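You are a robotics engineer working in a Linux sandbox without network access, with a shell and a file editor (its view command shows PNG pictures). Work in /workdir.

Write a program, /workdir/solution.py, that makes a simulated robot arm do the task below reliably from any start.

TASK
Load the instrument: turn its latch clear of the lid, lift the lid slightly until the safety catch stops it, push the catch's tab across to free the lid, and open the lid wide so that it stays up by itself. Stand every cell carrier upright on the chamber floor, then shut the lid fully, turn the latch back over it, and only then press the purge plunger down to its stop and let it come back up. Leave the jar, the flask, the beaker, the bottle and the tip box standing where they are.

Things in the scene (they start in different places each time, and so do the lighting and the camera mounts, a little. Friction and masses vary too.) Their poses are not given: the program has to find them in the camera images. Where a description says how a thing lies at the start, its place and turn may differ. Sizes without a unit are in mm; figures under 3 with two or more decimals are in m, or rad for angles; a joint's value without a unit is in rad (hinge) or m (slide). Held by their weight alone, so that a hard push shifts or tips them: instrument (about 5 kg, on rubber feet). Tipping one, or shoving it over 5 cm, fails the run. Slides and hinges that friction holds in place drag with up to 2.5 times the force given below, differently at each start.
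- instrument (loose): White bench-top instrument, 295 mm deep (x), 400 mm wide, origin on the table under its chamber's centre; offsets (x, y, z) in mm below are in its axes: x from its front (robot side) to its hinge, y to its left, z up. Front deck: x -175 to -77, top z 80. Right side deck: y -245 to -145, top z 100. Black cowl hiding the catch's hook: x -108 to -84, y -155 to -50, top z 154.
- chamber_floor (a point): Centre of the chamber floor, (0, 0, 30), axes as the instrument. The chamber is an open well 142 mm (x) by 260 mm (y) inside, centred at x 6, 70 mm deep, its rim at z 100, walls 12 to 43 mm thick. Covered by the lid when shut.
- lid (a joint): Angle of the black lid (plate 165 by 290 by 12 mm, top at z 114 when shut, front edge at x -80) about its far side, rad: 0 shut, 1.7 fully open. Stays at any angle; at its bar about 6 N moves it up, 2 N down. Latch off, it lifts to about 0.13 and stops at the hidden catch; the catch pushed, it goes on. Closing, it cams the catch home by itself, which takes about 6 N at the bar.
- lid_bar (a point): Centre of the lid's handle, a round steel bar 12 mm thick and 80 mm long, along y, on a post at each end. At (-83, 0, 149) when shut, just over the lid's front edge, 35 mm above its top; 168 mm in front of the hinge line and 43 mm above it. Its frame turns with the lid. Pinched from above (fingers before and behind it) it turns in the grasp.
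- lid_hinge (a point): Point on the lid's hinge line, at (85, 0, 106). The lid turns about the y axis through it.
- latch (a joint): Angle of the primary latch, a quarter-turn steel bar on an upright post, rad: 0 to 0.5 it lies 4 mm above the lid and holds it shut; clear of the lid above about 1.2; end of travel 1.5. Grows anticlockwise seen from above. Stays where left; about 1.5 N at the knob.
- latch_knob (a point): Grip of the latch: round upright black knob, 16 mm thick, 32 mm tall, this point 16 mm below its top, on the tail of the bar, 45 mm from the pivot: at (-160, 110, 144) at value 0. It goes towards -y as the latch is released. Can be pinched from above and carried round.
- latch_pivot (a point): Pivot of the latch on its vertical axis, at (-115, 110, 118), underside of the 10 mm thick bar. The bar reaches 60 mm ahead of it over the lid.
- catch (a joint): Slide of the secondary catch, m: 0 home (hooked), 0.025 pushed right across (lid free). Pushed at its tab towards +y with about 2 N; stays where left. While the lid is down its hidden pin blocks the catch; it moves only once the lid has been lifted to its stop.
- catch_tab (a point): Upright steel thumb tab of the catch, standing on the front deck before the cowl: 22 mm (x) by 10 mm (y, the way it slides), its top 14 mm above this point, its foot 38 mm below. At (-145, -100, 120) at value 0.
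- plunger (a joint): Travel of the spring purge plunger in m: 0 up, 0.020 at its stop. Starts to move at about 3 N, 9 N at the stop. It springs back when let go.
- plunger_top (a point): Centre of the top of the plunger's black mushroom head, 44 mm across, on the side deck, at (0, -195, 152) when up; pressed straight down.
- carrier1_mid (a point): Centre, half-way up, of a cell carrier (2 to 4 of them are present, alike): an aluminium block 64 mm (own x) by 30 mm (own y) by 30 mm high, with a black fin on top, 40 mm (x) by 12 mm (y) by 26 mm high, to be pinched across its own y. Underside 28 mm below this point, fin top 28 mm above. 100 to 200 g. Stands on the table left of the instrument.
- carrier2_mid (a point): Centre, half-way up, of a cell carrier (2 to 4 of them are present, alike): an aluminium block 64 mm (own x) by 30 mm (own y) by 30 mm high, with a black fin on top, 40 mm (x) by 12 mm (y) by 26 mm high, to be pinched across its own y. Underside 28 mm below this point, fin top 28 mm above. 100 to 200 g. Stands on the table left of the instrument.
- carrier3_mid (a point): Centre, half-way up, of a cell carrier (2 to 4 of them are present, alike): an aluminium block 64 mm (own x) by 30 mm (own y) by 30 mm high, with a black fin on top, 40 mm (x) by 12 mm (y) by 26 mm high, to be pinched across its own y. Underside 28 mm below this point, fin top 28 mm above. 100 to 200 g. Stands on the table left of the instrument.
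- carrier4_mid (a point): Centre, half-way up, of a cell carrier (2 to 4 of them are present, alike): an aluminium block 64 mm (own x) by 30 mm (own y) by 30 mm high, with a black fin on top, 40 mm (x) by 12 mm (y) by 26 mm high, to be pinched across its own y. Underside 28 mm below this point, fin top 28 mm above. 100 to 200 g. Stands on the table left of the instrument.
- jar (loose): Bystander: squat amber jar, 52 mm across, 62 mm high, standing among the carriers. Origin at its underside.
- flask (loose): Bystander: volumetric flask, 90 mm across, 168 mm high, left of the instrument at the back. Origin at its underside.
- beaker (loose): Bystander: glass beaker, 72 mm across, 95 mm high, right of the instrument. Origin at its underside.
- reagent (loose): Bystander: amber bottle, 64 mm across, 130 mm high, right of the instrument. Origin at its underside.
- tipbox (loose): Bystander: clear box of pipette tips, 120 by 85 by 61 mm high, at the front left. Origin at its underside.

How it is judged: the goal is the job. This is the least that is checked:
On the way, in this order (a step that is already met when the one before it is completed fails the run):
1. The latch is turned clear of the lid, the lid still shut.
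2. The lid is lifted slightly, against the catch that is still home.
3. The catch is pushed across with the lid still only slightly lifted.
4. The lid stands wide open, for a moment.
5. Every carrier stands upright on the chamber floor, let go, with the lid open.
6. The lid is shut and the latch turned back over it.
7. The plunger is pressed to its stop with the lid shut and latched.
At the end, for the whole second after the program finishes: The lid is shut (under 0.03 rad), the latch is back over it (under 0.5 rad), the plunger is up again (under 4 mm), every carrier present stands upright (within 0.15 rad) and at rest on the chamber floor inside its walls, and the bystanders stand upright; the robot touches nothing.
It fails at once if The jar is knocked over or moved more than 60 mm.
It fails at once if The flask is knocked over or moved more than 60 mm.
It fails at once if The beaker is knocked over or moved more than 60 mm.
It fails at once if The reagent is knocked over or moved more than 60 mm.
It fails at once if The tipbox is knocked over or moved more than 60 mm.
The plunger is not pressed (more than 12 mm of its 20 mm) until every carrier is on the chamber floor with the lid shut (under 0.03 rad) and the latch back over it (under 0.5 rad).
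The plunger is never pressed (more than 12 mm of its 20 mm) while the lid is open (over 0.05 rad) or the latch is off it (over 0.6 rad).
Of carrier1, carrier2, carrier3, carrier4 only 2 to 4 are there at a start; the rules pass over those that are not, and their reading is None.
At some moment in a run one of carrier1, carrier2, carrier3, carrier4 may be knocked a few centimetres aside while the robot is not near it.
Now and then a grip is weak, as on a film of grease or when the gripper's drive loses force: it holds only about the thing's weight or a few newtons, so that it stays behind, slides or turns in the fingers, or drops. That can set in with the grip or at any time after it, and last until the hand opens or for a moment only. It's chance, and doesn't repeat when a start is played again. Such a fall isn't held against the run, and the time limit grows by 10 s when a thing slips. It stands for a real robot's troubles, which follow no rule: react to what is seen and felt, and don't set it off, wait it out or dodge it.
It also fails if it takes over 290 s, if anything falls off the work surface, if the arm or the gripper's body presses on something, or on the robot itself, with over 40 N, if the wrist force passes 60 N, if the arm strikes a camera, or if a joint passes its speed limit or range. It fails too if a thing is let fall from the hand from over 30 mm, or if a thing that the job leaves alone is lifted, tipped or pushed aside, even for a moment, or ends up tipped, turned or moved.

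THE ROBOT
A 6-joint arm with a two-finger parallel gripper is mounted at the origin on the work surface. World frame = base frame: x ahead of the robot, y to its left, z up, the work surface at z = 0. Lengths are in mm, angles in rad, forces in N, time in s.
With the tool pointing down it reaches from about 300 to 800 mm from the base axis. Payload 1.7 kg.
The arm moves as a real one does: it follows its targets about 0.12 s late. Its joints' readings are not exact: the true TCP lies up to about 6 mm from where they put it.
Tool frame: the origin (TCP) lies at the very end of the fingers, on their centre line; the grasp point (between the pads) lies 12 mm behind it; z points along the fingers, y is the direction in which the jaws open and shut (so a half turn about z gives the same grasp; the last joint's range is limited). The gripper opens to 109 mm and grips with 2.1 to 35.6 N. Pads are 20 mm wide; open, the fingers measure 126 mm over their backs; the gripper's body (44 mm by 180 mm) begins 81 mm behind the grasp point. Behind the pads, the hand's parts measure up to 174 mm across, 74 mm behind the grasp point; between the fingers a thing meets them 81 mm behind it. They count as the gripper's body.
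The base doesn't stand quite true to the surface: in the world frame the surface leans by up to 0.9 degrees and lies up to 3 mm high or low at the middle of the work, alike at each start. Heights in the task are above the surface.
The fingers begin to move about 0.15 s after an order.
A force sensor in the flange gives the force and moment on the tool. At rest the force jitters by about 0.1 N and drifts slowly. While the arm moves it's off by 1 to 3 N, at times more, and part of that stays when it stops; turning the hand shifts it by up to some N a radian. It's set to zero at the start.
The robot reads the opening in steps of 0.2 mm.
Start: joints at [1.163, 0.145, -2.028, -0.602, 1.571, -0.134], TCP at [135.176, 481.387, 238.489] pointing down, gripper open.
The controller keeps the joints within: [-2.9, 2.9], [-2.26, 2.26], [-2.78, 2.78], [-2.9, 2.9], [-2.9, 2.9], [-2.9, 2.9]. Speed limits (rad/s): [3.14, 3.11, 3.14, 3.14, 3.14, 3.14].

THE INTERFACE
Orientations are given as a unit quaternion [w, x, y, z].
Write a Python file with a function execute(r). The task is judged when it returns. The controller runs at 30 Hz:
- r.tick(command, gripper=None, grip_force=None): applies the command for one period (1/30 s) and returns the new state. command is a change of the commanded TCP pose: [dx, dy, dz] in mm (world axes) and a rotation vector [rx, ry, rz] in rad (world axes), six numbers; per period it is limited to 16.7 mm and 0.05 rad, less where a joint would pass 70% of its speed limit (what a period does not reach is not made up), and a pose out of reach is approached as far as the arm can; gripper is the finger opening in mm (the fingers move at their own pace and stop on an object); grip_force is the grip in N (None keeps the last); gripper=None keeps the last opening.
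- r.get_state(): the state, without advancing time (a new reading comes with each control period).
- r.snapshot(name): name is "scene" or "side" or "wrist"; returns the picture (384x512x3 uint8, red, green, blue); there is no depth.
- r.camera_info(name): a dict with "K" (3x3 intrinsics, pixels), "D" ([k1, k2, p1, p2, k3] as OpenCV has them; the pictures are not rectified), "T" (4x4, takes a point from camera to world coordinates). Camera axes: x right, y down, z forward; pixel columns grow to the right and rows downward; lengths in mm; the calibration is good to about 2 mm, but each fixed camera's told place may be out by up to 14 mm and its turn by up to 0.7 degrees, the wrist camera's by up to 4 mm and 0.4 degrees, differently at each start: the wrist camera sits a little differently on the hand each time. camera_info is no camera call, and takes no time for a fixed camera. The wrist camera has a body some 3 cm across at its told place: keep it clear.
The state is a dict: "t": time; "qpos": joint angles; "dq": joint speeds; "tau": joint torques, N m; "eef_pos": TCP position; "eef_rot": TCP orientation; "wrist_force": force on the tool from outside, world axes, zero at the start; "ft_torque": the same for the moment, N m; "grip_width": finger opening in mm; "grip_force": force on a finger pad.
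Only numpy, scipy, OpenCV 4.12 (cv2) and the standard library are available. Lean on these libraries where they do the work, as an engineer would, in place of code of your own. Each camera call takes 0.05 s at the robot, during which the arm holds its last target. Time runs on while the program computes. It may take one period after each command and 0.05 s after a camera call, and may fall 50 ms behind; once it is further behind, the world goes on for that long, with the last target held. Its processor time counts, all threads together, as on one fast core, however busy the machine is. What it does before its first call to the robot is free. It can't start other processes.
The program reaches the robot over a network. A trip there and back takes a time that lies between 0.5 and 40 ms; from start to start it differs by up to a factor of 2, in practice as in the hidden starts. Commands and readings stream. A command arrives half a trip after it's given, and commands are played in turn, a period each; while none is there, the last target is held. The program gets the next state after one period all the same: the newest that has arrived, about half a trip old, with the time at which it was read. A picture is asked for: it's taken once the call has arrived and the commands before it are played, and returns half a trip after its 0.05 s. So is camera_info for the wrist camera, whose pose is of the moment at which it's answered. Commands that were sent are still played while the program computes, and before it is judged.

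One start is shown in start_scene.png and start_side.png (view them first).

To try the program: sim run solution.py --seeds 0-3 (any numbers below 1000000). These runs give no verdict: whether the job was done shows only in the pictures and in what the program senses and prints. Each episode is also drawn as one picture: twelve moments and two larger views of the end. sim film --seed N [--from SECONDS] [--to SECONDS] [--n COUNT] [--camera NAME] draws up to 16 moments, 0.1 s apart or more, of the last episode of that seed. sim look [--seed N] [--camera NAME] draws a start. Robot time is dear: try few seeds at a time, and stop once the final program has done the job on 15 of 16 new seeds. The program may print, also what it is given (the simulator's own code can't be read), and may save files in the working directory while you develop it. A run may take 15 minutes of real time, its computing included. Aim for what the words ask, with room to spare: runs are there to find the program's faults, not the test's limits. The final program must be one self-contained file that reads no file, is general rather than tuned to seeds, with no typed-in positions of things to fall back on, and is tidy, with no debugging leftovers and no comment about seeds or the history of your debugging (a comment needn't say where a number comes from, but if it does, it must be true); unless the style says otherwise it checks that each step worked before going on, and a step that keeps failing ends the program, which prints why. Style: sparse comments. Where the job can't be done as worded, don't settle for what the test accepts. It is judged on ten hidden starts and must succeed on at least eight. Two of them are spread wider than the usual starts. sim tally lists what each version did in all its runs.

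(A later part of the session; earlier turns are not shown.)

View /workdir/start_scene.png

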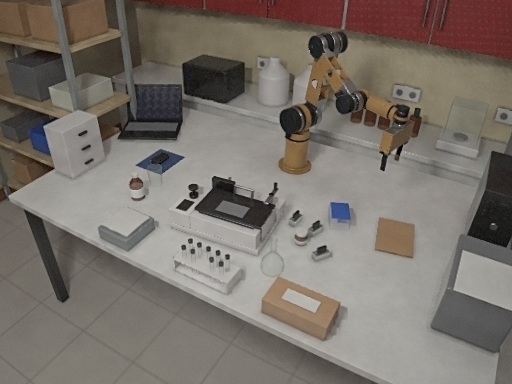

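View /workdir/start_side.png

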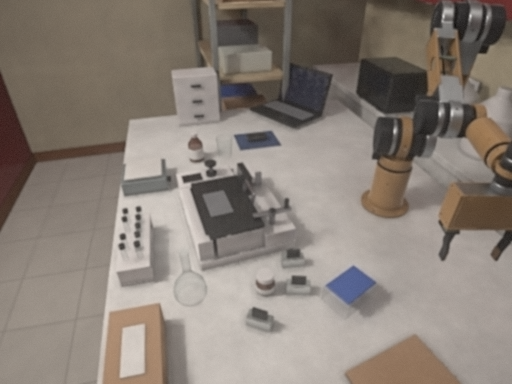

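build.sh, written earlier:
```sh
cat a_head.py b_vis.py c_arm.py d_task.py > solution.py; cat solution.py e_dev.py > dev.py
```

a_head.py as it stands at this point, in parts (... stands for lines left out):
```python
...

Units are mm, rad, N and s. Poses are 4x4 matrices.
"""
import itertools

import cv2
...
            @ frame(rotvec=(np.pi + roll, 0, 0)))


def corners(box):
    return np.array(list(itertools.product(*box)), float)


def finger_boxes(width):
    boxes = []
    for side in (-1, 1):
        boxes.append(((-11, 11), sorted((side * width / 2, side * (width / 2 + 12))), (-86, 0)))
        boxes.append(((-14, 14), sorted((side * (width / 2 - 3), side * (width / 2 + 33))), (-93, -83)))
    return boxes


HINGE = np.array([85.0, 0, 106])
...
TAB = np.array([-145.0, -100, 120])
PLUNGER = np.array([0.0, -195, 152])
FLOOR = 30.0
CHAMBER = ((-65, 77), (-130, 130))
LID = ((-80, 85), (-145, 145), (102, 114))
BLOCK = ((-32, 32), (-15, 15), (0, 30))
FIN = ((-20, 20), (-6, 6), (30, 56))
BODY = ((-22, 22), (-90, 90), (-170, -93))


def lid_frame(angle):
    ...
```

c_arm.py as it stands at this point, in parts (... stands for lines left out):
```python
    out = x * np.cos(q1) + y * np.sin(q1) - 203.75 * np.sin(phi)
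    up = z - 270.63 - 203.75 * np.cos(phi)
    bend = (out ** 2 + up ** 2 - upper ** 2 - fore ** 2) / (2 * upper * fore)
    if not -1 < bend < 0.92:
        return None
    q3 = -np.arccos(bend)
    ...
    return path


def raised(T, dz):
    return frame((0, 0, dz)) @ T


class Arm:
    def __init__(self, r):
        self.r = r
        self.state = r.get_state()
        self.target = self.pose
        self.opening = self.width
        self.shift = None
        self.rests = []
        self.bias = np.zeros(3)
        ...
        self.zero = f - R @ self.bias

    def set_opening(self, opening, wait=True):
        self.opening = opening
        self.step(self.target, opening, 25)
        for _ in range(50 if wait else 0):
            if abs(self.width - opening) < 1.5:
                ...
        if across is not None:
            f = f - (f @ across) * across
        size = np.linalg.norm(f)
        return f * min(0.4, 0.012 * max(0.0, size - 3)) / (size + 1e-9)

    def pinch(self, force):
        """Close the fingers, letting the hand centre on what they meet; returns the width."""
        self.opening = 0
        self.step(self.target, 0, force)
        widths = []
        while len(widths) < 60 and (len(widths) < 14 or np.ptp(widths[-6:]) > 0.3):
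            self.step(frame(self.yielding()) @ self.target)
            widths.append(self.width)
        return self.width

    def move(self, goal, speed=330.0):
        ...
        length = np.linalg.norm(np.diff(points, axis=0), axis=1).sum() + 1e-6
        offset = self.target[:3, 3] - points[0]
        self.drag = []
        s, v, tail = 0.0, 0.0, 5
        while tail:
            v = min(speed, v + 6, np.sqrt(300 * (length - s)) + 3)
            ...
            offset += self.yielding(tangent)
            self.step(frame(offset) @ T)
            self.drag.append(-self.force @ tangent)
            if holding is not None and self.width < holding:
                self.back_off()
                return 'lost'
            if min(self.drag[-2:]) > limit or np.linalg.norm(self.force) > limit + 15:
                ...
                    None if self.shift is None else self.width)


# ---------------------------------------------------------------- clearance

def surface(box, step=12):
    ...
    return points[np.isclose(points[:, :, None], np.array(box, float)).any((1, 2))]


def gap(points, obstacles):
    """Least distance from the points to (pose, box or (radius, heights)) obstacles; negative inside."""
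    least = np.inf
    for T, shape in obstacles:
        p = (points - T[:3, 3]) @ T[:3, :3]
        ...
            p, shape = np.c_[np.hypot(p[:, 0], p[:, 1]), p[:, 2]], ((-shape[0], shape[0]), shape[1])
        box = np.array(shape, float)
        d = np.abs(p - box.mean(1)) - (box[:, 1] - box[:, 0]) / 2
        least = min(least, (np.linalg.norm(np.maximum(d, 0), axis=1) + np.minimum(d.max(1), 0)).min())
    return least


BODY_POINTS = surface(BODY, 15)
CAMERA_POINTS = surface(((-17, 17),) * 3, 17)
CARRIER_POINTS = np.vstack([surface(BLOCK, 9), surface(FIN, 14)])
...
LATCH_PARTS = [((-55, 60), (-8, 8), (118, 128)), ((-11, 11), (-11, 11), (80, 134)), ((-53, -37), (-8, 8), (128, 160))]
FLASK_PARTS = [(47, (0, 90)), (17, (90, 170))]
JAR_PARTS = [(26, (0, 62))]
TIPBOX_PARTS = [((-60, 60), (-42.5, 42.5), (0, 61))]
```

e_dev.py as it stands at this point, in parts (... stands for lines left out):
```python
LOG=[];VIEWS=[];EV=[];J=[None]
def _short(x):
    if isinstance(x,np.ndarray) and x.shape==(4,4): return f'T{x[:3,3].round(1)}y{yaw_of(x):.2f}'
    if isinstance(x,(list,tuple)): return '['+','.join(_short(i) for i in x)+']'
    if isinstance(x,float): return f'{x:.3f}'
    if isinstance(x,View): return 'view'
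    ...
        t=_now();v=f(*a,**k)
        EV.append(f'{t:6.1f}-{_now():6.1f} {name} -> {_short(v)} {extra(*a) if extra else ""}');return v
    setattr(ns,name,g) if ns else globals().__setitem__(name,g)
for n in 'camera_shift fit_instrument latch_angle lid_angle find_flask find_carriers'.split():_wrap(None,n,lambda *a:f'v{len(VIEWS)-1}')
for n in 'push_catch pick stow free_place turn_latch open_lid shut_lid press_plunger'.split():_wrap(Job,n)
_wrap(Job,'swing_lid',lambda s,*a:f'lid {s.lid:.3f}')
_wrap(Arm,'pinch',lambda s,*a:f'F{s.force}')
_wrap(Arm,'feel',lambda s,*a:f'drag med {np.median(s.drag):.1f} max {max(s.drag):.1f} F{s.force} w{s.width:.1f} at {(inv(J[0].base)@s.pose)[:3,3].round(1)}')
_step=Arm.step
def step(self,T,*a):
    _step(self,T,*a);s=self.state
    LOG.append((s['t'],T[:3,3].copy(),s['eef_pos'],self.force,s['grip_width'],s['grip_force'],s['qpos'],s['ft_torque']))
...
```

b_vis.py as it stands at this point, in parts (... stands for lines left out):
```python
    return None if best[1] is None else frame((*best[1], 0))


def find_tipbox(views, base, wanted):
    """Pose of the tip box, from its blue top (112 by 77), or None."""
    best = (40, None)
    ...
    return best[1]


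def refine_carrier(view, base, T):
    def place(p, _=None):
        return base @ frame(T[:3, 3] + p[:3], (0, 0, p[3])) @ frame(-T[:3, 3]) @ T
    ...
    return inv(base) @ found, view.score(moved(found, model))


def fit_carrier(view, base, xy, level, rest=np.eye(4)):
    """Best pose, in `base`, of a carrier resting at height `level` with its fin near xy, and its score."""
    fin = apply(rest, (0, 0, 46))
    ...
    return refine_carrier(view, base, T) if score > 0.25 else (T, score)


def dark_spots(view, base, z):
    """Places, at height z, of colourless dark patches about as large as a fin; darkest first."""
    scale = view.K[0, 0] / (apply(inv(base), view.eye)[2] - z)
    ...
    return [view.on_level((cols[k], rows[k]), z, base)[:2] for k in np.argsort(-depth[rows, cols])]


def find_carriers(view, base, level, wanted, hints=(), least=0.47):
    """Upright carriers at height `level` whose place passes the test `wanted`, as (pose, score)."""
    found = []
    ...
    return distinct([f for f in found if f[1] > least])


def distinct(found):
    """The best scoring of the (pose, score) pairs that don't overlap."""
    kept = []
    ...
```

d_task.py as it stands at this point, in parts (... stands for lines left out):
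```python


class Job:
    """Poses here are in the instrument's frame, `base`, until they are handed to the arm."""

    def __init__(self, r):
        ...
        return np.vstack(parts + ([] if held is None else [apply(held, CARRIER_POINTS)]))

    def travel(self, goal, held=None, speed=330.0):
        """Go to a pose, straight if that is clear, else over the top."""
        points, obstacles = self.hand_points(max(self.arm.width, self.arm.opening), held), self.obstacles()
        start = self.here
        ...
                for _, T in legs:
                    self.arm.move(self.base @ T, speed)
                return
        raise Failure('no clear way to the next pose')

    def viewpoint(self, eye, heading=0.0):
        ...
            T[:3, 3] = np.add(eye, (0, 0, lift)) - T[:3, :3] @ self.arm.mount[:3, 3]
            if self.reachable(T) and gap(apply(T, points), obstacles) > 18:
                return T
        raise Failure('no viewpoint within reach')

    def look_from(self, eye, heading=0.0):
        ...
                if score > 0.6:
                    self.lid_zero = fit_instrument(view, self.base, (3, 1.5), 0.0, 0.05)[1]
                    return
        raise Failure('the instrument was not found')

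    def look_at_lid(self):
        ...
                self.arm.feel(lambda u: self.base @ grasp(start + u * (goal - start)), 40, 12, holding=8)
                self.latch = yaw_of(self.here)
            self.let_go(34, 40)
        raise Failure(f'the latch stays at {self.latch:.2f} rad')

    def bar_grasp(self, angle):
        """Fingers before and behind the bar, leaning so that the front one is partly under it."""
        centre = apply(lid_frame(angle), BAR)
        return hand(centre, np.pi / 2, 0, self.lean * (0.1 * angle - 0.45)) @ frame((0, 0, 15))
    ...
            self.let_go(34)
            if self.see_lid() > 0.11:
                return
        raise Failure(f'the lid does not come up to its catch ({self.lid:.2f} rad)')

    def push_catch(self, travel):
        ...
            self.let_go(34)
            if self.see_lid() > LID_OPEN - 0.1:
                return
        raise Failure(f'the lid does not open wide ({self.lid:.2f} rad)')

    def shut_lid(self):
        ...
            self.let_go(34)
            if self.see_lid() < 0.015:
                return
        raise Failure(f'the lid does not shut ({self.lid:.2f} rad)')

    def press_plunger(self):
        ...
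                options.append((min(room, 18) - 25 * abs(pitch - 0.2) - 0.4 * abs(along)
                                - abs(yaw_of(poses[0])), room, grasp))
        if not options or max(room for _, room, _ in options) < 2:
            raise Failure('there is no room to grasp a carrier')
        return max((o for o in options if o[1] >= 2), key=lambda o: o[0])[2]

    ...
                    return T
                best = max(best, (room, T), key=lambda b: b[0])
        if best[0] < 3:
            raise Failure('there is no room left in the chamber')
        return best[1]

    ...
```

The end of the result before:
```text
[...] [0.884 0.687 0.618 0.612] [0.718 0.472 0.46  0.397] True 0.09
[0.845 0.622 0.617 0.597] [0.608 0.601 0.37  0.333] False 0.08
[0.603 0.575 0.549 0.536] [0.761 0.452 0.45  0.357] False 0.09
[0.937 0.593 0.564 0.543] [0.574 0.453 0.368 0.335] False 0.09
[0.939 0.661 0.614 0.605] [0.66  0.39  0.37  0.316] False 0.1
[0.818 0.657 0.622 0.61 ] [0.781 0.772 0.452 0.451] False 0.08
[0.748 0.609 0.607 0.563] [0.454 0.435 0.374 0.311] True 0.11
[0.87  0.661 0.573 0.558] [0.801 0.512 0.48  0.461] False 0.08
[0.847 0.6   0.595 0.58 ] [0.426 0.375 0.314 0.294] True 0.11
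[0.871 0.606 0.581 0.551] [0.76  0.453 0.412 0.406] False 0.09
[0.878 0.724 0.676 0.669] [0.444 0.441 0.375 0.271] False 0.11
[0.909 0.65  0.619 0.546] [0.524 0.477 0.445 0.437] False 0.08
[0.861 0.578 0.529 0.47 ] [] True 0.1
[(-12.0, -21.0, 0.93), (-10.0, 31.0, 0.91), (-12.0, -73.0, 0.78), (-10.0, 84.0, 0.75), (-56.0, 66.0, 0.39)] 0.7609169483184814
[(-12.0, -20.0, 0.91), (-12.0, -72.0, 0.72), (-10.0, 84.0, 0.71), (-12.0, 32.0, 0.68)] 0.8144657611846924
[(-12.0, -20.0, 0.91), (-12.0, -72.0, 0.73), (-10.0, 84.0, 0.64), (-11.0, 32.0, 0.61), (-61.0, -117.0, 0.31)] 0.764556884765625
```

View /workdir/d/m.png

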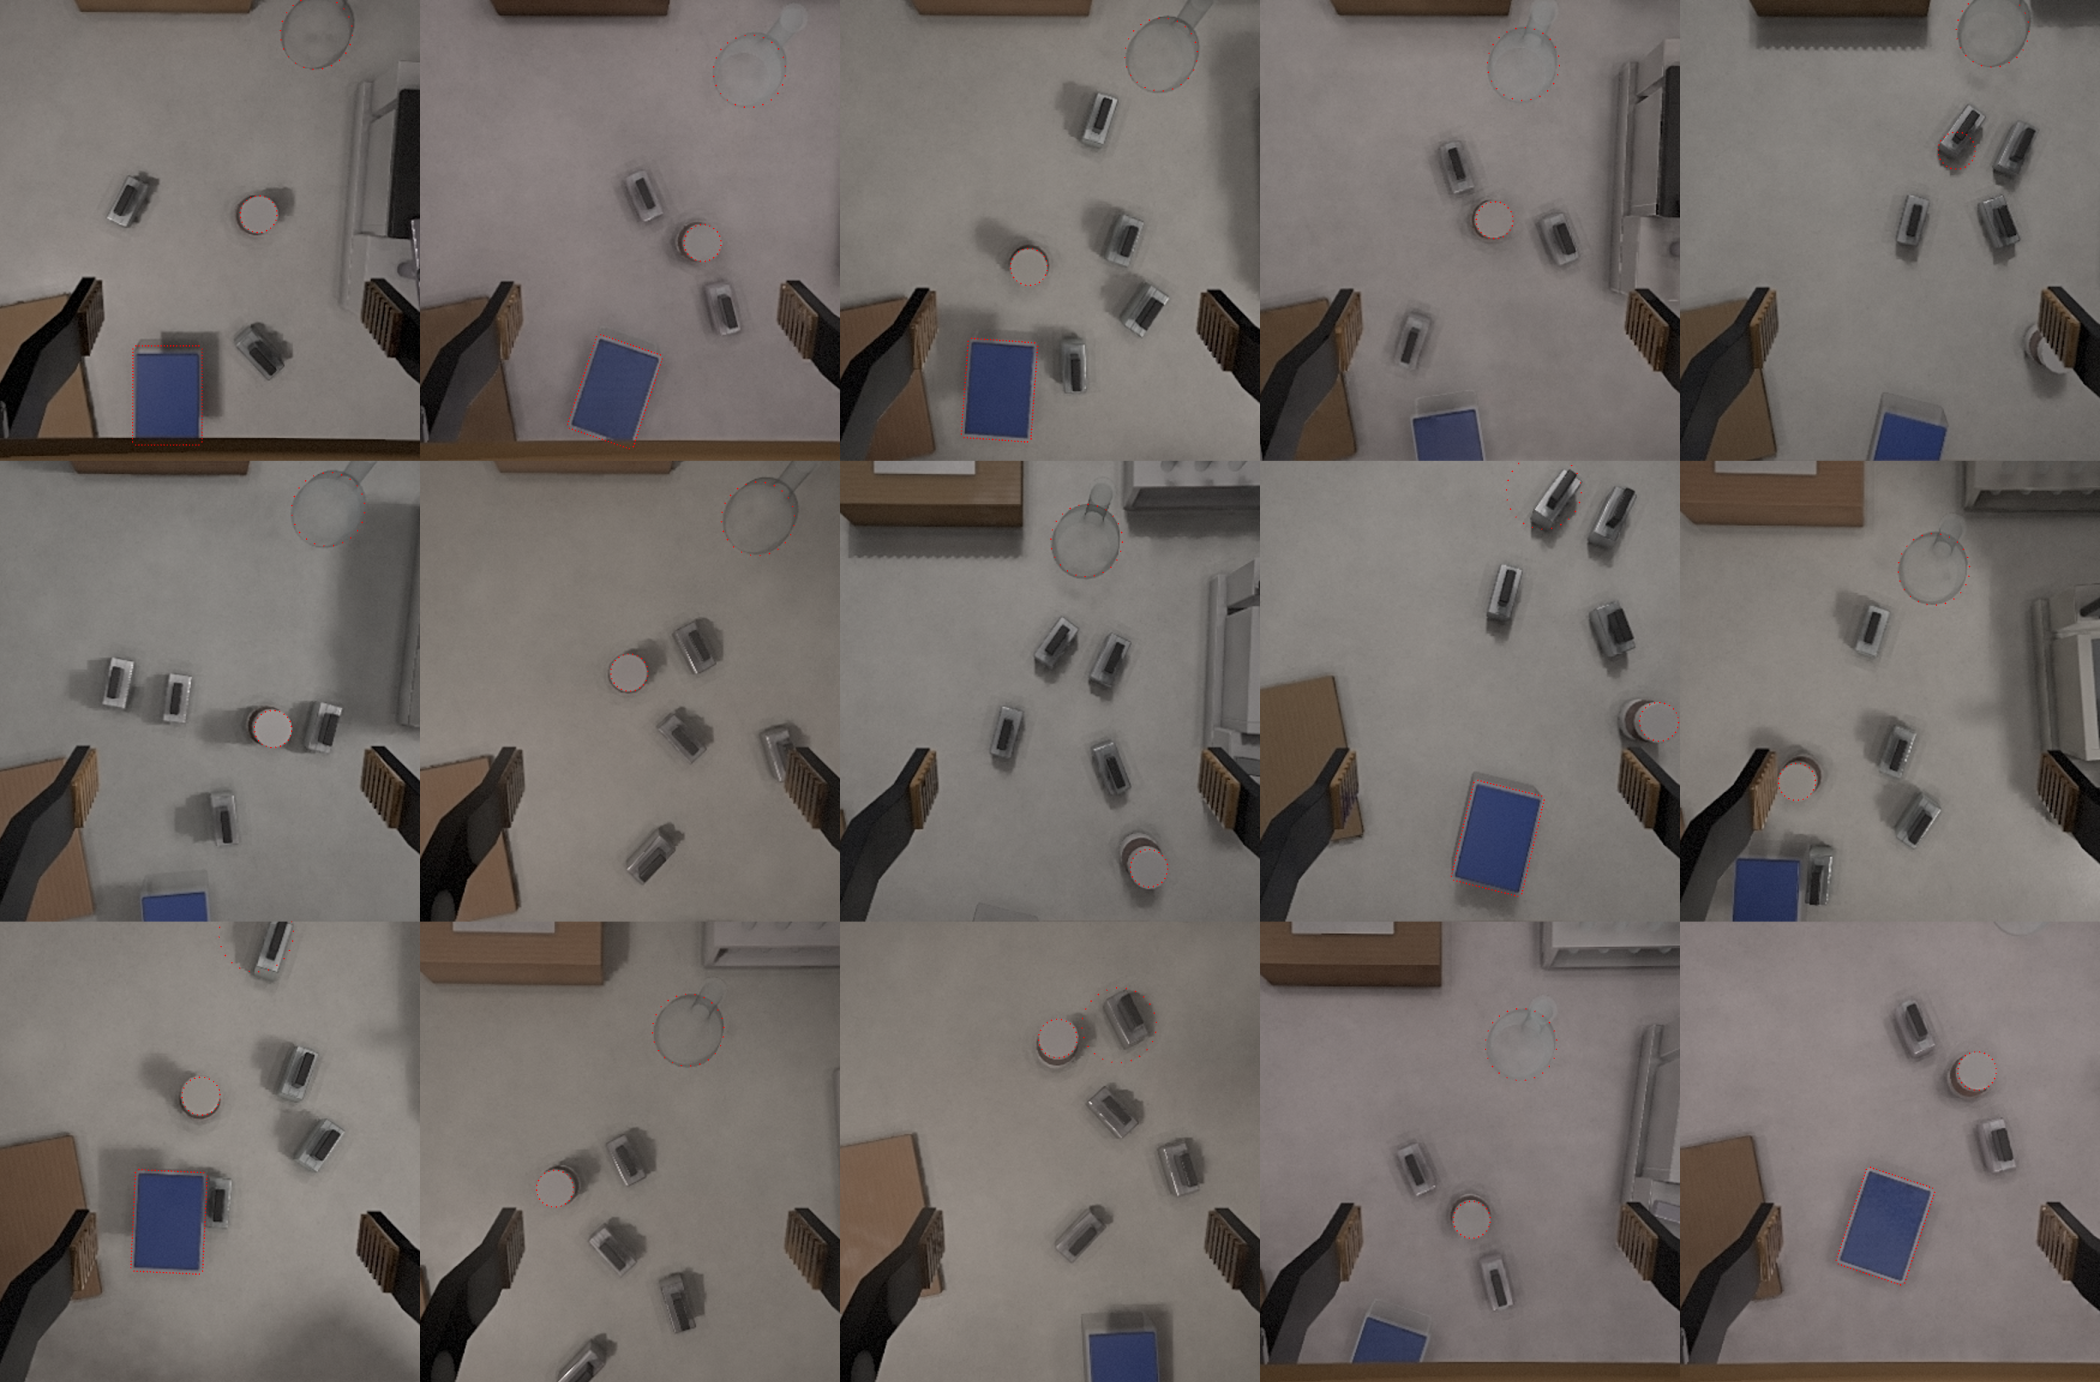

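```bash
cd /workdir; python3 - <<'E'
h=open('a_head.py').read()
a=h.index("def finger_boxes");b=h.index("HINGE =")
h=h[:a]+'''def finger_boxes(width):
    parts = ((10, 0, 9, (-28, 0)), (11, 0, 13, (-86, -28)), (14, -3, 33, (-93, -83)))
    return [((-x, x), sorted((side * (width / 2 + inner), side * (width / 2 + outer))), z)
            for x, inner, outer, z in parts for side in (-1, 1)]


'''+h[b:]
h=h.replace("CHAMBER = ((-65, 77), (-130, 130))\n","RIM = 100.0\n")
h=h.replace("BODY = ((-22, 22), (-90, 90), (-170, -93))\n","UPRIGHT = np.eye(4)\nON_SIDE = frame((0, 0, 15), (np.pi / 2, 0, 0))\n")
h=h.replace("def corners(",'''def raised(T, dz):
    return frame((0, 0, dz)) @ T


def apart(A, B):
    return np.hypot(*(A - B)[:2, 3])


def is_upright(T):
    return T[2, 2] > 0.9


def corners(''')
c=open('c_arm.py').read()
c=c.replace('''def raised(T, dz):
    return frame((0, 0, dz)) @ T


''','')
a=c.index("# ---------------------------------------------------------------- clearance")
clear=c[a:];c=c[:a].rstrip()+"\n\n"
clear=clear.replace("def gap(points","def gaps(points").replace("Least distance from the points to (pose, box or (radius, heights)) obstacles; negative inside.","Distance from the points to each obstacle, (pose, box) or (pose, (radius, heights)).")
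clear=clear.replace("least = np.inf","result = []").replace("least = min(least, (np.linalg.norm(np.maximum(d, 0), axis=1) + np.minimum(d.max(1), 0)).min())\n    return least","result.append((np.linalg.norm(np.maximum(d, 0), axis=1) + np.minimum(d.max(1), 0)).min())\n    return np.array(result)\n\n\ndef gap(points, obstacles):\n    return gaps(points, obstacles).min(initial=np.inf)")
clear=clear.replace("surface(BODY, 15)","np.vstack([surface(((-22, 22), (-90, 90), (-170, -93)), 15),\n                         surface(((-42, 42), (-42, 42), (-270, -170)), 30)])")
clear=clear.replace("TIPBOX_PARTS = [((-60, 60), (-42.5, 42.5), (0, 61))]\n","")
h+="\n"+clear+"\n"
open('a_head.py','w').write(h)

c=c.replace("if not -1 < bend < 0.92:","if not -1 < bend < 0.92 or min(z, up + 270.63) < 110:")
c=c.replace("self.opening = self.width\n        self.shift","self.opening, self.squeeze = self.width, 0\n        self.shift")
c=c.replace("""    def step(self""",'''    def holds(self, width):
        return abs(self.width - width) < 4

    @property
    def weak(self):
        return self.state['grip_force'] < 0.45 * self.squeeze

    def step(self''')
c=c.replace("self.opening = opening\n","self.opening, self.squeeze = opening, 0\n").replace("self.opening = 0\n","self.opening, self.squeeze = 0, force\n")
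c=c.replace("0.012 * max","0.018 * max").replace("while len(widths) < 60 and (len(widths) < 14 or np.ptp(widths[-6:]) > 0.3):","while len(widths) < 50 and (len(widths) < 14 or np.ptp(widths[-6:]) > 0.3 or np.linalg.norm(self.force) > 6):")
c=c.replace("def pinch(self, force)","def pinch(self, width, force)").replace("letting the hand centre on what they meet; returns the width.","letting the hand centre on what they meet; True if it is this wide.").replace("            widths.append(self.width)\n        return self.width","            widths.append(self.width)\n        return self.holds(width)")
c=c.replace("if holding is not None and self.width < holding:\n","faint = faint + 1 if self.weak else 0\n            if holding is not None and (faint > 2 or not self.holds(holding)):\n").replace("s, v, tail = 0.0, 0.0, 5","s, v, tail, faint = 0.0, 0.0, 5, 0")
open('c_arm.py','w').write(c)

s=open('b_vis.py').read()
a=s.index("def find_tipbox");b=s.index("def refine_carrier")
s=s[:a]+'''def find_tipbox(views, base, wanted, least=1500):
    """The tip box as an obstacle, from as much of its blue top as shows, or None."""
    best = (least, None)
    for view in views:
        rgb = cv2.blur(view.image, (3, 3)).astype(np.float32)
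        blue = (rgb[..., 2] > 1.3 * rgb[..., :2].max(2) + 4).astype(np.uint8)
        for contour in cv2.findContours(blue, cv2.RETR_EXTERNAL, cv2.CHAIN_APPROX_SIMPLE)[0]:
            if cv2.contourArea(contour) > 500:
                points = np.float32([view.on_level(uv, 61, base)[:2] for uv in cv2.convexHull(contour)[:, 0]])
                xy, size, degrees = cv2.minAreaRect(points)
                if wanted(xy) and best[0] < np.prod(size) < 11000:
                    a, b = np.array(size) / 2 + 4
                    best = (np.prod(size), (frame((*xy, 0), (0, 0, np.radians(degrees))), ((-a, a), (-b, b), (0, 61))))
    return best[1]


def plunger_travel(view, base):
    return max((view.score(moved(base, circle(PLUNGER - (0, 0, d), 22, 1, 40))), d) for d in range(-4, 24))[1]


'''+s[b:]
a=s.index("def fit_carrier");b=s.index("def dark_spots")
s=s[:a]+'''def fit_carrier(view, base, xy, rest):
    """Best pose, in `base`, of a carrier that rests like `rest` with its fin near xy, and its score."""
    fin = apply(rest, (0, 0, 46))
    centre = np.r_[xy, fin[2]]
    reach = int(10 * view.K[0, 0] / np.linalg.norm(apply(base, centre) - view.eye)) + 2
    best = (-np.inf, None, None)
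    for yaw in np.arange(0, np.pi if is_upright(rest) else 2 * np.pi, np.pi / 20):
        T = frame(centre, (0, 0, yaw)) @ frame(-fin) @ rest
        score, shift = view.search(moved(base @ T, carrier_edges(base @ T, view.eye)), reach)
        if score > best[0]:
            best = (score, T, shift)
    score, T, shift = best
    T = frame(view.on_level(view.project(apply(base, centre)) + shift, centre[2], base) - centre) @ T
    return refine_carrier(view, base, T) if score > 0.25 else (T, score)


'''+s[b:]
a=s.index("def find_carriers");b=s.index("def distinct")
s=s[:a]+'''def find_carriers(view, base, rests, wanted, least, hints=()):
    """Carriers resting in one of the given ways whose place passes the test `wanted`, as (pose, score)."""
    found = []
    for rest in rests:
        spots = list(hints) + dark_spots(view, base, apply(rest, (0, 0, 46))[2])
        for xy in [xy for xy in spots if wanted(xy)][:36 if is_upright(rest) else 16]:
            if all(score < 0.68 or np.hypot(*(xy - T[:2, 3])) > 24 for T, score in found):
                found.append(fit_carrier(view, base, xy, rest))
    return distinct([f for f in found if f[1] > least and wanted(f[0][:2, 3])])


'''+s[b:]
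open('b_vis.py','w').write(s)
E
cat > d_task.py <<'E'

# ---------------------------------------------------------------- the job

TRIES = 4
LID_OPEN = 1.64
LATCH_OFF, LATCH_ON = 1.43, 0.1
SLOTS = (-72, -20, 32, 84)

# `pose` is the hand in the carrier's frame; the lower the cost, the better liked.
Grasp = namedtuple('Grasp', 'pose width opening cost')
FIN_GRASPS = [Grasp(hand((along, 0, 35), flip, pitch), 12, 25, 25 * abs(pitch - 0.2) + 0.4 * abs(along))
              for flip in (0, np.pi) for pitch in (0.2, 0.1, 0.0, 0.35) for along in (0, -7, 7)]
END_GRASPS = [Grasp(hand((0, 0, 35), flip, pitch), 40, 52, 10 * abs(pitch))
              for flip in (-np.pi / 2, np.pi / 2) for pitch in (0.0, 0.2, -0.2)]
SIDE_GRASPS = [Grasp(frame((0, 0, 15), (-lean, 0, 0)) @ hand((0, 0, -6), flip), 64, 80, 20 * (lean - 0.8))
               for flip in (-np.pi / 2, np.pi / 2) for lean in (0.8, 1.2, np.pi / 2)]


def solids(carriers):
    return [(T, box) for T in carriers for box in (BLOCK, FIN)]


def in_chamber(xy):
    return -62 < xy[0] < 74 and abs(xy[1]) < 127


class Job:
    """Poses here are in the instrument's frame, `base`, until they are handed to the arm."""

    def __init__(self, r):
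        self.arm = Arm(r)
        self.base = np.eye(4)
        self.lid = self.lid_zero = self.latch = self.catch = 0.0
        self.lid_drag, self.lean = 15.0, 1.0
        self.bystanders = {}
        self.waiting, self.loaded, self.homes, self.dismissed = [], [], [], []
        self.dropped = False

    # ---- getting about

    @property
    def here(self):
        return inv(self.base) @ self.arm.target

    def reachable(self, T):
        return joints(self.base @ T) is not None

    def low_things(self):
        return sum(self.bystanders.values(), []) + solids(self.waiting + self.loaded)

    def obstacles(self):
        return ([(np.eye(4), b) for b in CASING] + [(lid_frame(self.lid), b) for b in LID_PARTS]
                + [(latch_frame(self.latch), b) for b in LATCH_PARTS] + self.low_things())

    def hand_points(self, width=None, grasp=None):
        width = max(self.arm.width, self.arm.opening) if width is None else width
        parts = [BODY_POINTS, apply(self.arm.mount, CAMERA_POINTS)] + [surface(b, 14) for b in finger_boxes(width)]
        return np.vstack(parts + ([] if grasp is None else [apply(inv(grasp.pose), CARRIER_POINTS)]))

    def room(self, T, points):
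        """Clearance of the hand's points on a descent to T."""
        poses = [raised(T, dz) for dz in (0, 50, 110)]
        if not all(map(self.reachable, poses)):
            return -np.inf
        return gap(np.vstack([apply(P, points) for P in poses]), self.obstacles())

    def travel(self, goal, grasp=None, speed=330.0):
        """Go to a pose, straight if that is clear, else over the top."""
        points, obstacles, start = self.hand_points(grasp=grasp), self.obstacles(), self.here
        at_ends = np.minimum(*(gaps(apply(T, points), obstacles) for T in (start, goal))) - 2

        def clear(A, B, margin):
            n = int(np.linalg.norm(A[:3, 3] - B[:3, 3]) / 20 + 5 * np.linalg.norm(turn_between(A, B))) + 1
            poses = [straight(A, B)(u) for u in np.arange(n + 1) / n]
            qs = [joints(self.base @ T) for T in poses[1:]]
            return (all(q is not None for q in qs) and np.abs(np.diff(qs, axis=0)).max(initial=0) < 1
                    and all((gaps(apply(T, points), obstacles) > np.minimum(at_ends, margin)).all() for T in poses))

        routes = [[goal]]
        for z in (max(start[2, 3], goal[2, 3]), 190, 240, 310, 350):
            routes.append([raised(T, max(0, z - T[2, 3])) for T in (start, goal)] + [goal])
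        for route in routes[1:]:
            routes.append([route[0], hand((route[0][:3, 3] + route[1][:3, 3]) / 2)] + route[1:])
        for margin, route in itertools.product((14, 5), routes):
            legs = [(A, B) for A, B in zip([start] + route, route) if not np.allclose(A, B, atol=1e-3)]
            if all(clear(A, B, margin) for A, B in legs):
                for _, T in legs:
                    self.arm.move(self.base @ T, speed)
                return
        raise Failure('no clear way to the next pose')

    def look_from(self, eye, heading=0.0, opening=109):
        """Picture from `eye` (higher if need be), looking as nearly straight down as the arm can."""
        if opening is not None:
            self.arm.set_opening(opening, wait=False)
        points, obstacles = self.hand_points(), self.obstacles()
        for turn, lift, pitch in itertools.product((heading, heading / 2), (0, 40, 80, 130, 190), (0.3, 0.15, 0.0, 0.45)):
            T = hand((0, 0, 0), turn, pitch)
            T[:3, 3] = np.add(eye, (0, 0, lift)) - T[:3, :3] @ self.arm.mount[:3, 3]
            if self.reachable(T) and gap(apply(T, points), obstacles) > 18:
                self.travel(T)
                return self.arm.look()
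        raise Failure('no viewpoint within reach')

    def hover(self, T, opening):
        self.arm.set_opening(opening, wait=False)
        self.travel(T)
        self.arm.set_opening(opening)
        self.arm.settle()
        self.arm.tare()

    def take(self, T, opening, width, force):
        """Bring the fingers along their own axis to T and close them; True if they hold a thing this wide."""
        self.hover(T @ frame((0, 0, -42)), opening)
        return self.arm.feel_to(self.base @ T, 45, 8) == 'done' and self.arm.pinch(width, force)

    def let_go(self, opening):
        self.arm.set_opening(opening)
        self.arm.move(self.arm.target @ frame((0, 0, -42)), 150)

    # ---- seeing the instrument

    def locate(self):
        arm = self.arm
        views = [arm.look()]
        arm.move(raised(arm.target, 120))
        arm.move(hand((480, 330, 400), 0, 0.3))
        views.append(arm.look())
        arm.shift = camera_shift(views)
        for xy in ((520, -60), (520, 60), (520, -200), (600, -60)):
            arm.move(hand((*xy, 420), 0, 0.3))
            view = arm.look()
            base, _, score = fit_instrument(view, spot_instrument(view), (8, 4, 2))
            if score > 0.55:
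                self.base = frame(base[:3, 3], (0, 0, yaw_of(base)))
                view = self.look_at_lid()
                self.base, _, score = fit_instrument(view, self.base, (6, 3, 1.5))
                if score > 0.6:
                    self.lid_zero = fit_instrument(view, self.base, (3, 1.5), 0.0, 0.05)[1]
                    return
        raise Failure('the instrument was not found')

    def look_at_lid(self, aside=0):
        return self.look_from((-35, aside - 35, 500) if self.lid < 0.5 else (40, aside - 10, 560))

    def see_lid(self):
        for aside in (0, 60, -50):
            view = self.look_at_lid(aside)
            angle, score = lid_angle(view, self.base)
            if angle < 0.25:
                _, angle, score = fit_instrument(view, self.base, (5, 3, 1.5), angle, 0.05)
                angle -= self.lid_zero
            if score > 0.42:
                self.lid = angle
                return angle
        raise Failure('the lid cannot be made out')

    def see_latch(self):
        for eye in ((-140, 105, 420), (-120, 70, 400), (-110, 140, 440)):
            angle, score = latch_angle(self.look_from(eye), self.base)
            if score > 0.5:
                self.latch = angle
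                return angle
        raise Failure('the latch cannot be made out')

    # ---- latch, lid, catch and plunger

    def turn_latch(self, goal):
        def grasp(angle):
            return latch_frame(angle) @ hand((-45, 0, 140))

        start = self.see_latch()
        for _ in range(TRIES):
            if self.take(grasp(start), 38, 16, 20):
                self.arm.feel(lambda u: self.base @ grasp(start + u * (goal - start)), 40, 12, holding=16)
                self.latch = yaw_of(self.here)
            self.let_go(34)
            start = self.see_latch()
            if abs(start - goal) < 0.12:
                return
        raise Failure(f'the latch stays at {self.latch:.2f} rad')

    def bar_grasp(self, angle):
        """Fingers before and behind the bar, leaning so that the front one is partly under it."""
        return hand(apply(lid_frame(angle), BAR), np.pi / 2, 0, self.lean * (0.1 * angle - 0.45)) @ frame((0, 0, 15))

    def take_bar(self):
        for self.lean in (1.0, 0.7, 0.4, 1.4, 1.8, 0.0):
            grasps = [self.bar_grasp(a) for a in (0, 0.8, 1.3, 1.7)]
            if all(self.reachable(T) and self.reachable(T @ frame((0, 0, -45))) for T in grasps):
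                return self.take(self.bar_grasp(self.lid), 36, 12, 35)
        raise Failure("the lid's bar is out of reach")

    def swing_lid(self, goal, speed, limit):
        start = self.lid
        result = self.arm.feel(lambda u: self.base @ self.bar_grasp(start + u * (goal - start)), speed, limit, holding=12)
        x, _, z = apply(inv(self.base) @ self.arm.pose, (0, 0, -15)) - HINGE
        self.lid = goal if result == 'done' else np.arctan2(z, -x) - np.arctan2(BAR[2] - HINGE[2], HINGE[0] - BAR[0])
        return result

    def lift_to_catch(self):
        for _ in range(TRIES):
            if self.take_bar():
                if self.lid < 0.04 and self.swing_lid(0.08, 20, 21) == 'done':
                    self.lid_drag = max(self.arm.drag[-10:])
                self.swing_lid(0.19, 9, self.lid_drag + 5)
            self.let_go(34)
            if self.see_lid() > 0.11:
                return
        raise Failure(f'the lid does not come up to its catch ({self.lid:.2f} rad)')

    def push_catch(self):
        def grasp(y):
            return hand(TAB + (0, y, -3))

        if self.take(grasp(np.clip(self.catch, 0, 25)), 46, 10, 20):
            self.arm.feel_to(self.base @ grasp(29), 14, 10, holding=10)
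            self.arm.settle()
            self.catch = (inv(self.base) @ self.arm.pose)[1, 3] - TAB[1] - (self.arm.width - 10) / 2
        self.let_go(30)

    def free_lid(self):
        for _ in range(TRIES):
            self.lift_to_catch()
            self.push_catch()
            if self.catch > 22:
                return
        raise Failure(f'the catch does not go across ({self.catch:.0f} mm)')

    def open_lid(self):
        for _ in range(TRIES + 1):
            result = 'lost'
            if self.take_bar():
                result = 'done' if self.lid > 0.22 else self.swing_lid(0.26, 16, self.lid_drag + 7)
                if result == 'done':
                    self.swing_lid(LID_OPEN, 70, 24)
            self.let_go(34)
            if self.see_lid() > LID_OPEN - 0.07:
                return
            if result == 'stopped':
                self.catch = 15.0
                self.push_catch()
        raise Failure(f'the lid does not open wide ({self.lid:.2f} rad)')

    def shut_lid(self):
        for _ in range(TRIES + 1):
            if self.take_bar() and (self.lid < 0.25 or self.swing_lid(0.22, 70, 20) == 'done'):
                self.swing_lid(-0.07, 16, 22)
            self.let_go(34)
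            if self.see_lid() < 0.014:
                return
        raise Failure(f'the lid does not shut ({self.lid:.2f} rad)')

    def press_plunger(self):
        arm = self.arm
        for _ in range(TRIES):
            self.hover(hand(PLUNGER + (0, 0, 16)), 0)
            stopped = arm.feel_to(self.base @ hand(PLUNGER - (0, 0, 30)), 12, 15) == 'stopped'
            depth = PLUNGER[2] - (inv(self.base) @ arm.contact)[2, 3]
            arm.move(self.base @ hand(PLUNGER + (0, 0, 12)), 50)
            arm.move(raised(arm.target, 50))
            if plunger_travel(self.look_at_lid(), self.base) < 6 and stopped and depth > 11:
                return
        raise Failure('the plunger does not go down to its stop and come back up')

    # ---- seeing the carriers

    def on_table(self, xy):
        return xy[1] > 165 and 250 < np.hypot(*apply(self.base, (*xy, 0))[:2]) < 850

    def rests(self, level):
        return [raised(T, level) for T in ((UPRIGHT, ON_SIDE) if self.dropped else (UPRIGHT,))]

    def note_bystanders(self, views, close=False):
        jar = find_round(views, self.base, 22.5, 62, self.on_table, 0.75 if close else 0.7)
        if jar is not None:
            self.bystanders['jar'] = [(jar, part) for part in JAR_PARTS]
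        tipbox = find_tipbox(views, self.base, self.on_table, 7500 if close and 'tipbox' in self.bystanders else 1500)
        if tipbox is not None:
            self.bystanders['tipbox'] = [tipbox]

    def survey_table(self, eyes):
        """Look over the table left of the instrument; returns the number of sure carriers."""
        views = [self.look_from(apply(inv(self.base), eye), -yaw_of(self.base)) for eye in eyes]
        found = distinct([f for v in views for f in find_carriers(v, self.base, self.rests(0), self.on_table, 0.44)])
        self.waiting = [T for T, _ in found if all(apart(T, other) > 12 for other in self.dismissed)]
        if not self.homes:
            self.homes = list(self.waiting)
            self.note_bystanders(views)
            flask = find_round(views[:1], self.base, 43.5, 45, lambda xy: xy[0] > -30 and 170 < xy[1] < 600, 0.45)
            if flask is not None and all(apart(flask, T) > 55 for T in self.waiting):
                self.bystanders['flask'] = [(flask, part) for part in FLASK_PARTS]
        return sum(score > 0.53 for _, score in found)

    def survey_chamber(self, hints=(), opening=109):
        """Note the carriers standing in the chamber; returns those lying in it or standing on its rim."""
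        view = self.look_from((-30, 0, 400), opening=opening)
        hints = [T[:2, 3] for T in self.loaded + list(hints)]
        found = find_carriers(view, self.base, self.rests(FLOOR), in_chamber, 0.5, hints)
        if self.dropped:
            found = distinct(found + find_carriers(view, self.base, [raised(UPRIGHT, RIM)],
                                                   lambda xy: abs(xy[0]) < 80 and 122 < xy[1] < 155, 0.55))
        self.loaded = [T for T, _ in found if is_upright(T) and T[2, 3] < FLOOR + 10]
        return [T for T, _ in found if not is_upright(T) or T[2, 3] >= FLOOR + 10]

    def look_closely(self, T):
        """A fresh, exact pose of the carrier last seen at T, or None."""
        level = min((0, FLOOR, RIM), key=lambda z: abs(z - apply(T, corners(BLOCK))[:, 2].min()))
        heading = (yaw_of(T) + np.pi / 2) % np.pi - np.pi / 2
        view = self.look_from((*T[:2, 3], level + 320), heading if level == 0 else 0.0, 70)
        found = find_carriers(view, self.base, self.rests(level), lambda xy: np.hypot(*(xy - T[:2, 3])) < 85, 0.53)
        if not found:
            return None
        found = sorted((C for C, _ in found), key=lambda C: apart(C, T))
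        if level == 0:
            self.note_bystanders([view], close=True)
            self.waiting = [W for W in self.waiting if all(apart(W, C) > 28 for C in found)] + found[1:]
        return found[0]

    # ---- moving the carriers

    def plan_grasp(self, carrier):
        """Across the fin if there is room, else by its ends; a lying carrier by its block's ends."""
        choices = ((FIN_GRASPS, 5), (END_GRASPS, 3), (FIN_GRASPS, 0)) if is_upright(carrier) else ((SIDE_GRASPS, 1),)
        for grasps, least in choices:
            points = self.hand_points(grasps[0].opening + 2)
            options = [(self.room(carrier @ g.pose, points), g) for g in grasps]
            options = [(min(room, 16) - g.cost - abs(yaw_of(carrier @ g.pose)), g) for room, g in options if room > least]
            if options:
                return max(options, key=lambda option: option[0])[1]
        raise Failure('there is no room to grasp a carrier')

    def pick(self, carrier, grasp):
        arm, T = self.arm, self.base @ carrier @ grasp.pose
        self.hover(raised(carrier @ grasp.pose, 42), grasp.opening)
        # The fingertips find the height by touch, on the block's shoulders or beside it.
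        if arm.feel_to(raised(T, 8), 35, 5) == 'done' and arm.feel_to(raised(T, -20), 16, 4) == 'stopped':
            arm.move(raised(arm.target, 3))
            low = arm.target
            if arm.pinch(grasp.width, 35):
                if arm.feel_to(raised(arm.target, 22), 45, 12, holding=grasp.width) == 'done':
                    return True
                if arm.holds(grasp.width):
                    arm.feel_to(low, 25, 4)
        arm.set_opening(grasp.opening)
        arm.move(raised(arm.target, 60), 150)
        return False

    def put_down(self, T, grasp):
        """Lower the hand to T until the carrier stands, and let go; False if something is in the way."""
        arm, above = self.arm, self.arm.target
        arm.settle()
        if arm.holds(grasp.width):
            arm.tare()
            if self.here[2, 3] < T[2, 3] + 16 or arm.feel_to(self.base @ raised(T, 14), 65, 7) == 'done':
                arm.feel_to(self.base @ raised(T, -14), 16, 4.5)
            if arm.holds(grasp.width) and self.here[2, 3] > T[2, 3] + 27:
                arm.move(above, 150)
                return False
        self.dropped |= not arm.holds(grasp.width)
        arm.set_opening(grasp.opening)
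        arm.move(raised(arm.target, max(70, above[2, 3] - arm.target[2, 3])), 200)
        return True

    def free_slot(self, grasp):
        """Hand pose for standing the carrier in the chamber, which is filled from the far side, or None."""
        points = self.hand_points(grasp.opening, grasp)
        flip = 0 if grasp.pose[0, 0] > 0 else np.pi
        for least, places in ((8, itertools.product(SLOTS, (-12, -22))),
                              (4, itertools.product(range(-88, 104, 4), (-12, -24, 6)))):
            for y, x in places:
                T = frame((x, y, FLOOR), (0, 0, flip)) @ grasp.pose
                if self.room(T, points) > least:
                    return T
        return None

    def way_round(self, a, b):
        """A waypoint, if one is needed to keep a carried thing from passing over others."""
        things = self.low_things()

        def cost(via):
            points = np.vstack([np.linspace(a, via, 14), np.linspace(via, b, 14)])
            over = np.maximum(0, 34 - gaps(np.c_[points[2:], np.full(26, 30)], things)).sum()
            return np.linalg.norm(via - a) + np.linalg.norm(b - via) + 8 * over

        offsets = itertools.product(range(-150, 151, 50), repeat=2)
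        vias = [(a + b) / 2 + d for d in offsets if any(d)]
        via = min([v for v in vias if v[1] > 205 and v[0] < 60] + [b], key=cost)
        return [via] if cost(via) < cost(b) - 20 else []

    def stow(self, grasp):
        """Carry the held carrier into the chamber; returns where it was meant to stand."""
        arm, place = self.arm, self.free_slot(grasp)
        if place is None:
            raise Failure('there is no room left in the chamber')
        above = raised(place, 92)
        route = [raised(self.here, max(0, above[2, 3] - self.here[2, 3]))]
        if self.here[1, 3] > 160:
            door = np.array([above[0, 3], 215])
            for xy in self.way_round(self.here[:2, 3], door) + [door]:
                T = frame((*(xy - above[:2, 3]), 0)) @ above
                route += [T] if self.reachable(T) else []
        for T in route + [above]:
            if not arm.holds(grasp.width):
                break
            below = raised(self.here, place[2, 3] - FLOOR - self.here[2, 3])
            if (arm.weak and below[1, 3] > 160 and self.room(below, self.hand_points(grasp.opening, grasp)) > 8
                    and self.put_down(below, grasp)):
                return place @ inv(grasp.pose)
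            self.travel(T, grasp, 250)
        for _ in range(TRIES):
            if self.put_down(place, grasp):
                return place @ inv(grasp.pose)
            self.survey_chamber(opening=None)
            place = self.free_slot(grasp)
            if place is None:
                break
            self.travel(raised(place, 92), grasp, 250)
        raise Failure('the carrier cannot be stood in the chamber')

    def set_aside(self, carrier, grasp):
        """Put the held carrier on a free part of the table, upright if the grasp allows."""
        can_stand = grasp.pose[2, 2] < -0.6
        offsets = [(d * np.cos(a), d * np.sin(a)) for d in (0, 35, 70) for a in np.arange(0, 6.2, np.pi / 4 if d else 7)]
        spots = [home[:2, 3] + offset for home in self.homes for offset in offsets]
        spots = sorted((xy for xy in spots if xy[1] > 230), key=lambda xy: np.hypot(*(xy - carrier[:2, 3])))
        spots = [xy for xy in spots if gap(np.array([[*xy, 30]]), self.obstacles()) > (52 if is_upright(carrier) else 70)]
        points = self.hand_points(grasp.opening, grasp)
        for xy, turn in itertools.product(spots, (0, 0.6, -0.6, 1.2, -1.2, 1.8, -1.8, 2.4, -2.4, np.pi)):
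            stand = frame((*xy, 0), (0, 0, yaw_of(carrier) + turn)) @ (UPRIGHT if can_stand else ON_SIDE)
            T = stand @ grasp.pose
            if self.room(T, points) > 12:
                self.travel(raised(self.here, 60), grasp, 200)
                self.travel(raised(T, 85), grasp, 200)
                if self.put_down(T, grasp):
                    return stand
        raise Failure('there is no free place to set a carrier down')

    def load(self):
        total = self.survey_table(((580, 290, 580), (380, 380, 560)))
        for _ in range(14):
            if not self.waiting:
                strays = self.survey_chamber() if self.dropped else []
                self.survey_table(((570, 350, 540), (400, 310, 540)))
                self.waiting += strays
            if not self.waiting:
                if len(self.loaded) < max(total, 2):
                    self.dropped = True
                    self.waiting = self.survey_chamber()
                    continue
                return
            if self.loaded and self.free_slot(FIN_GRASPS[0]) is None:
                self.loaded.sort(key=lambda T: min(abs(T[1, 3] - y) for y in SLOTS) + 20 * abs(T[1, 0]))
                seen = self.loaded.pop()
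            else:
                self.waiting.sort(key=lambda T: np.hypot(T[0, 3], T[1, 3] - 100))
                seen = self.waiting.pop(0)
            carrier = self.look_closely(seen)
            if carrier is None:
                self.dismissed.append(seen)
                continue
            grasp, before = self.plan_grasp(carrier), len(self.loaded)
            if not self.pick(carrier, grasp):
                self.waiting.append(carrier)
            elif grasp.width != FIN_GRASPS[0].width:
                self.waiting.append(self.set_aside(carrier, grasp))
            else:
                strays = self.survey_chamber([self.stow(grasp)])
                if strays or len(self.loaded) <= before:
                    self.waiting = []
        raise Failure(f'only {len(self.loaded)} of {total} carriers could be stood in the chamber')

    def run(self):
        self.locate()
        self.turn_latch(LATCH_OFF)
        self.free_lid()
        self.open_lid()
        self.load()
        self.shut_lid()
        self.turn_latch(LATCH_ON)
        self.press_plunger()


def execute(r):
    try:
        Job(r).run()
        print('Done.')
    except Failure as failure:
        print('Stopped:', failure)
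E
sed -i 's/^import itertools/import itertools\nfrom collections import namedtuple/' a_head.py
sed -i "s/find_flask find_carriers/find_round find_carriers plunger_travel/; s/'push_catch pick stow free_place turn_latch/'plan_grasp set_aside way_round put_down pick stow turn_latch/; s/^_wrap(Job,'swing_lid'/_wrap(Job,'push_catch',lambda s:f'catch {s.catch:.1f}')\n_wrap(Job,'swing_lid'/; s/^    if isinstance(x,(list,tuple))/    if isinstance(x,Grasp): return f'G w{x.width} cost{x.cost:.1f} {x.pose[:3,3]}'\n&/" e_dev.py
cat > sm.py <<'E'
import sys,glob,re
for f in sorted(glob.glob('d/runs/*.txt'))[-int(sys.argv[1]):]:
    print('==',f);o=[]
    for l in open(f):
        if re.search(r'-> lost|-> False|set_aside|w(40|64) |way_round -> \[\[',l):print('   !',l.rstrip()[:170])
        m=re.search(r'(lid_angle|latch_angle|plunger_travel) -> (\S+)',l)
        if m:o.append(m[1][:3]+m[2])
        m=re.search(r'fit_instrument -> .*,(\S+),(\S+)\]',l)
        if m:o.append(f'fit[{m[1]},{m[2]}]')
        m=re.search(r'catch ([\d.]+)',l)
        if m:o.append('catch'+m[1])
        if 'find_carriers' in l:o.append('c('+' '.join(x[1:4] for x in re.findall(r',(0\.\d\d\d)\]',l))+')')
    print('  ',' '.join(o))
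E
sh build.sh; python3 -c "import solution"; time sim run dev.py --seeds 8-8;  sim run dev.py --seeds 5-6; python3 sm.py 3
```

```text
seed 8: ran (172.47 s, 5.53 s of it while the program computed)
  peaks (forces smoothed over 0.04 s; joint_speed as a share of its limit): {'wrist_N': 29.8, 'joint_speed': 0.46}
  printed:
    Done.
    d/runs/230226_61565 t 171.1
seed 8 drawn, picture: /workdir/pics/film_14_8.png
1 run
seed 5: ran (127.28 s, 3.35 s of it while the program computed)
  peaks (forces smoothed over 0.04 s; joint_speed as a share of its limit): {'wrist_N': 28.23, 'joint_speed': 0.46}
  printed:
    Done.
    d/runs/230346_23209 t 125.9
seed 6: ran (235.09 s, 7.0 s of it while the program computed)
  peaks (forces smoothed over 0.04 s; joint_speed as a share of its limit): {'wrist_N': 17.12, 'joint_speed': 0.45}
  printed:
    Stopped: only 0 of 3 carriers could be stood in the chamber
    d/runs/230475_6068 t 233.7
seed 5 drawn, picture: /workdir/pics/film_16_5.png
seed 6 drawn, picture: /workdir/pics/film_16_6.png
2 run
== d/runs/230226_61565.txt
   !  104.5- 104.5 plan_grasp -> G w40 cost0.0 [ 0.  0. 35.]
   !  111.0- 116.2 set_aside -> T[-176.6  417.6    0. ]y2.99
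   fit[-0.000,0.920] fit[-0.000,0.934] fit[-0.010,0.935] lat[0.100,0.811] lat[1.460,0.702] lid[0.120,0.874] fit[0.120,0.928] catch24.6 lid[1.650,0.656] c(.72 .62 .61 .51) c(.64 .60 .56 .53) c(.76) c(.76) c(.79) c(.94 .80) c(.74) c(.93 .92 .70) c(.83) c(.76) c(.93 .85 .76 .75) c() c() lid[0.000,0.912] fit[-0.008,0.934] lat[1.440,0.714] lat[0.120,0.785] plu-1
== d/runs/230346_23209.txt
   !   60.5-  60.5 way_round -> [[-228.97  238.42]]
   !   79.2-  79.2 way_round -> [[ 13.2  283.09]]
   fit[-0.000,0.898] fit[-0.000,0.928] fit[-0.007,0.930] lat[0.200,0.700] lat[1.440,0.670] lid[0.120,0.888] fit[0.117,0.931] catch23.0 lid[1.620,0.762] c(.70 .56) c(.65 .52) c(.74) c(.72) c(.81) c(.92 .71) c() c() lid[0.000,0.887] fit[-0.007,0.937] lat[1.440,0.610] lat[0.200,0.588] plu-2
== d/runs/230475_6068.txt
   !   53.6-  53.6 plan_grasp -> G w40 cost0.0 [ 0.  0. 35.]
   !   60.2-  65.0 set_aside -> T[-111.5  231.7    0. ]y0.42
   !   67.5-  67.5 plan_grasp -> G w40 cost0.0 [ 0.  0. 35.]
   !   74.2-  79.0 set_aside -> T[-111.5  231.7    0. ]y0.42
   !   81.5-  81.5 plan_grasp -> G w40 cost0.0 [ 0.  0. 35.]
   !   88.0-  92.8 set_aside -> T[-111.5  231.7    0. ]y0.42
   !   95.3-  95.3 plan_grasp -> G w40 cost0.0 [ 0.  0. 35.]
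   !  102.1- 106.9 set_aside -> T[-111.5  231.7    0. ]y0.41
   !  109.4- 109.4 plan_grasp -> G w40 cost0.0 [ 0.  0. 35.]
   !  116.1- 120.9 set_aside -> T[-111.5  231.7    0. ]y0.42
   !  123.3- 123.3 plan_grasp -> G w40 cost0.0 [ 0.  0. 35.]
   !  130.0- 134.8 set_aside -> T[-111.5  231.7    0. ]y0.42
   !  137.2- 137.2 plan_grasp -> G w40 cost0.0 [ 0.  0. 35.]
   !  143.8- 148.6 set_aside -> T[-111.5  231.7    0. ]y0.42
   !  151.1- 151.1 plan_grasp -> G w40 cost0.0 [ 0.  0. 35.]
   !  157.8- 162.7 set_aside -> T[-111.5  231.7    0. ]y0.41
   !  165.2- 165.2 plan_grasp -> G w40 cost0.0 [ 0.  0. 35.]
   !  171.9- 176.7 set_aside -> T[-111.5  231.7    0. ]y0.42
   !  179.1- 179.1 plan_grasp -> G w40 cost0.0 [ 0.  0. 35.]
   !  185.0- 185.4 feel -> lost drag med 0.7 max 2.6 F[-0.83 -0.41 -1.62] w39.8 at [-110.9  232.2   39. ]
   !  179.1- 186.6 pick -> False
   !  189.0- 189.0 plan_grasp -> G w40 cost0.0 [ 0.  0. 35.]
   !  195.7- 200.5 set_aside -> T[-111.5  231.7    0. ]y0.42
   !  202.9- 202.9 plan_grasp -> G w40 cost0.0 [ 0.  0. 35.]
   !  208.8- 209.0 feel -> lost drag med 0.4 max 0.6 F[ 0.65  0.5  -1.45] w40.0 at [-111.2  232.2   36.7]
   !  202.9- 210.2 pick -> False
   !  212.6- 212.6 plan_grasp -> G w40 cost0.0 [ 0.  0. 35.]
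   !  219.3- 224.1 set_aside -> T[-111.5  231.7    0. ]y0.44
   !  226.4- 226.4 plan_grasp -> G w40 cost0.0 [ 0.  0. 35.]
   !  232.3- 232.5 feel -> lost drag med 0.5 max 0.6 F[ 0.92  0.57 -1.2 ] w40.0 at [-110.7  232.2   36.9]
   !  226.4- 233.7 pick -> False
   fit[-0.000,0.905] fit[-0.000,0.937] fit[-0.012,0.943] lat[0.200,0.803] lat[1.420,0.729] lid[0.135,0.892] fit[0.120,0.936] catch22.4 lid[1.650,0.744] c(.71 .53) c(.63 .63 .52) c(.70) c(.74) c(.72) c(.74) c(.73) c(.71) c(.73) c(.72) c(.73) c(.71) c(.72) c(.72) c(.73) c(.75)

real	1m51.233s
user	0m0.027s
sys	0m0.000s
```

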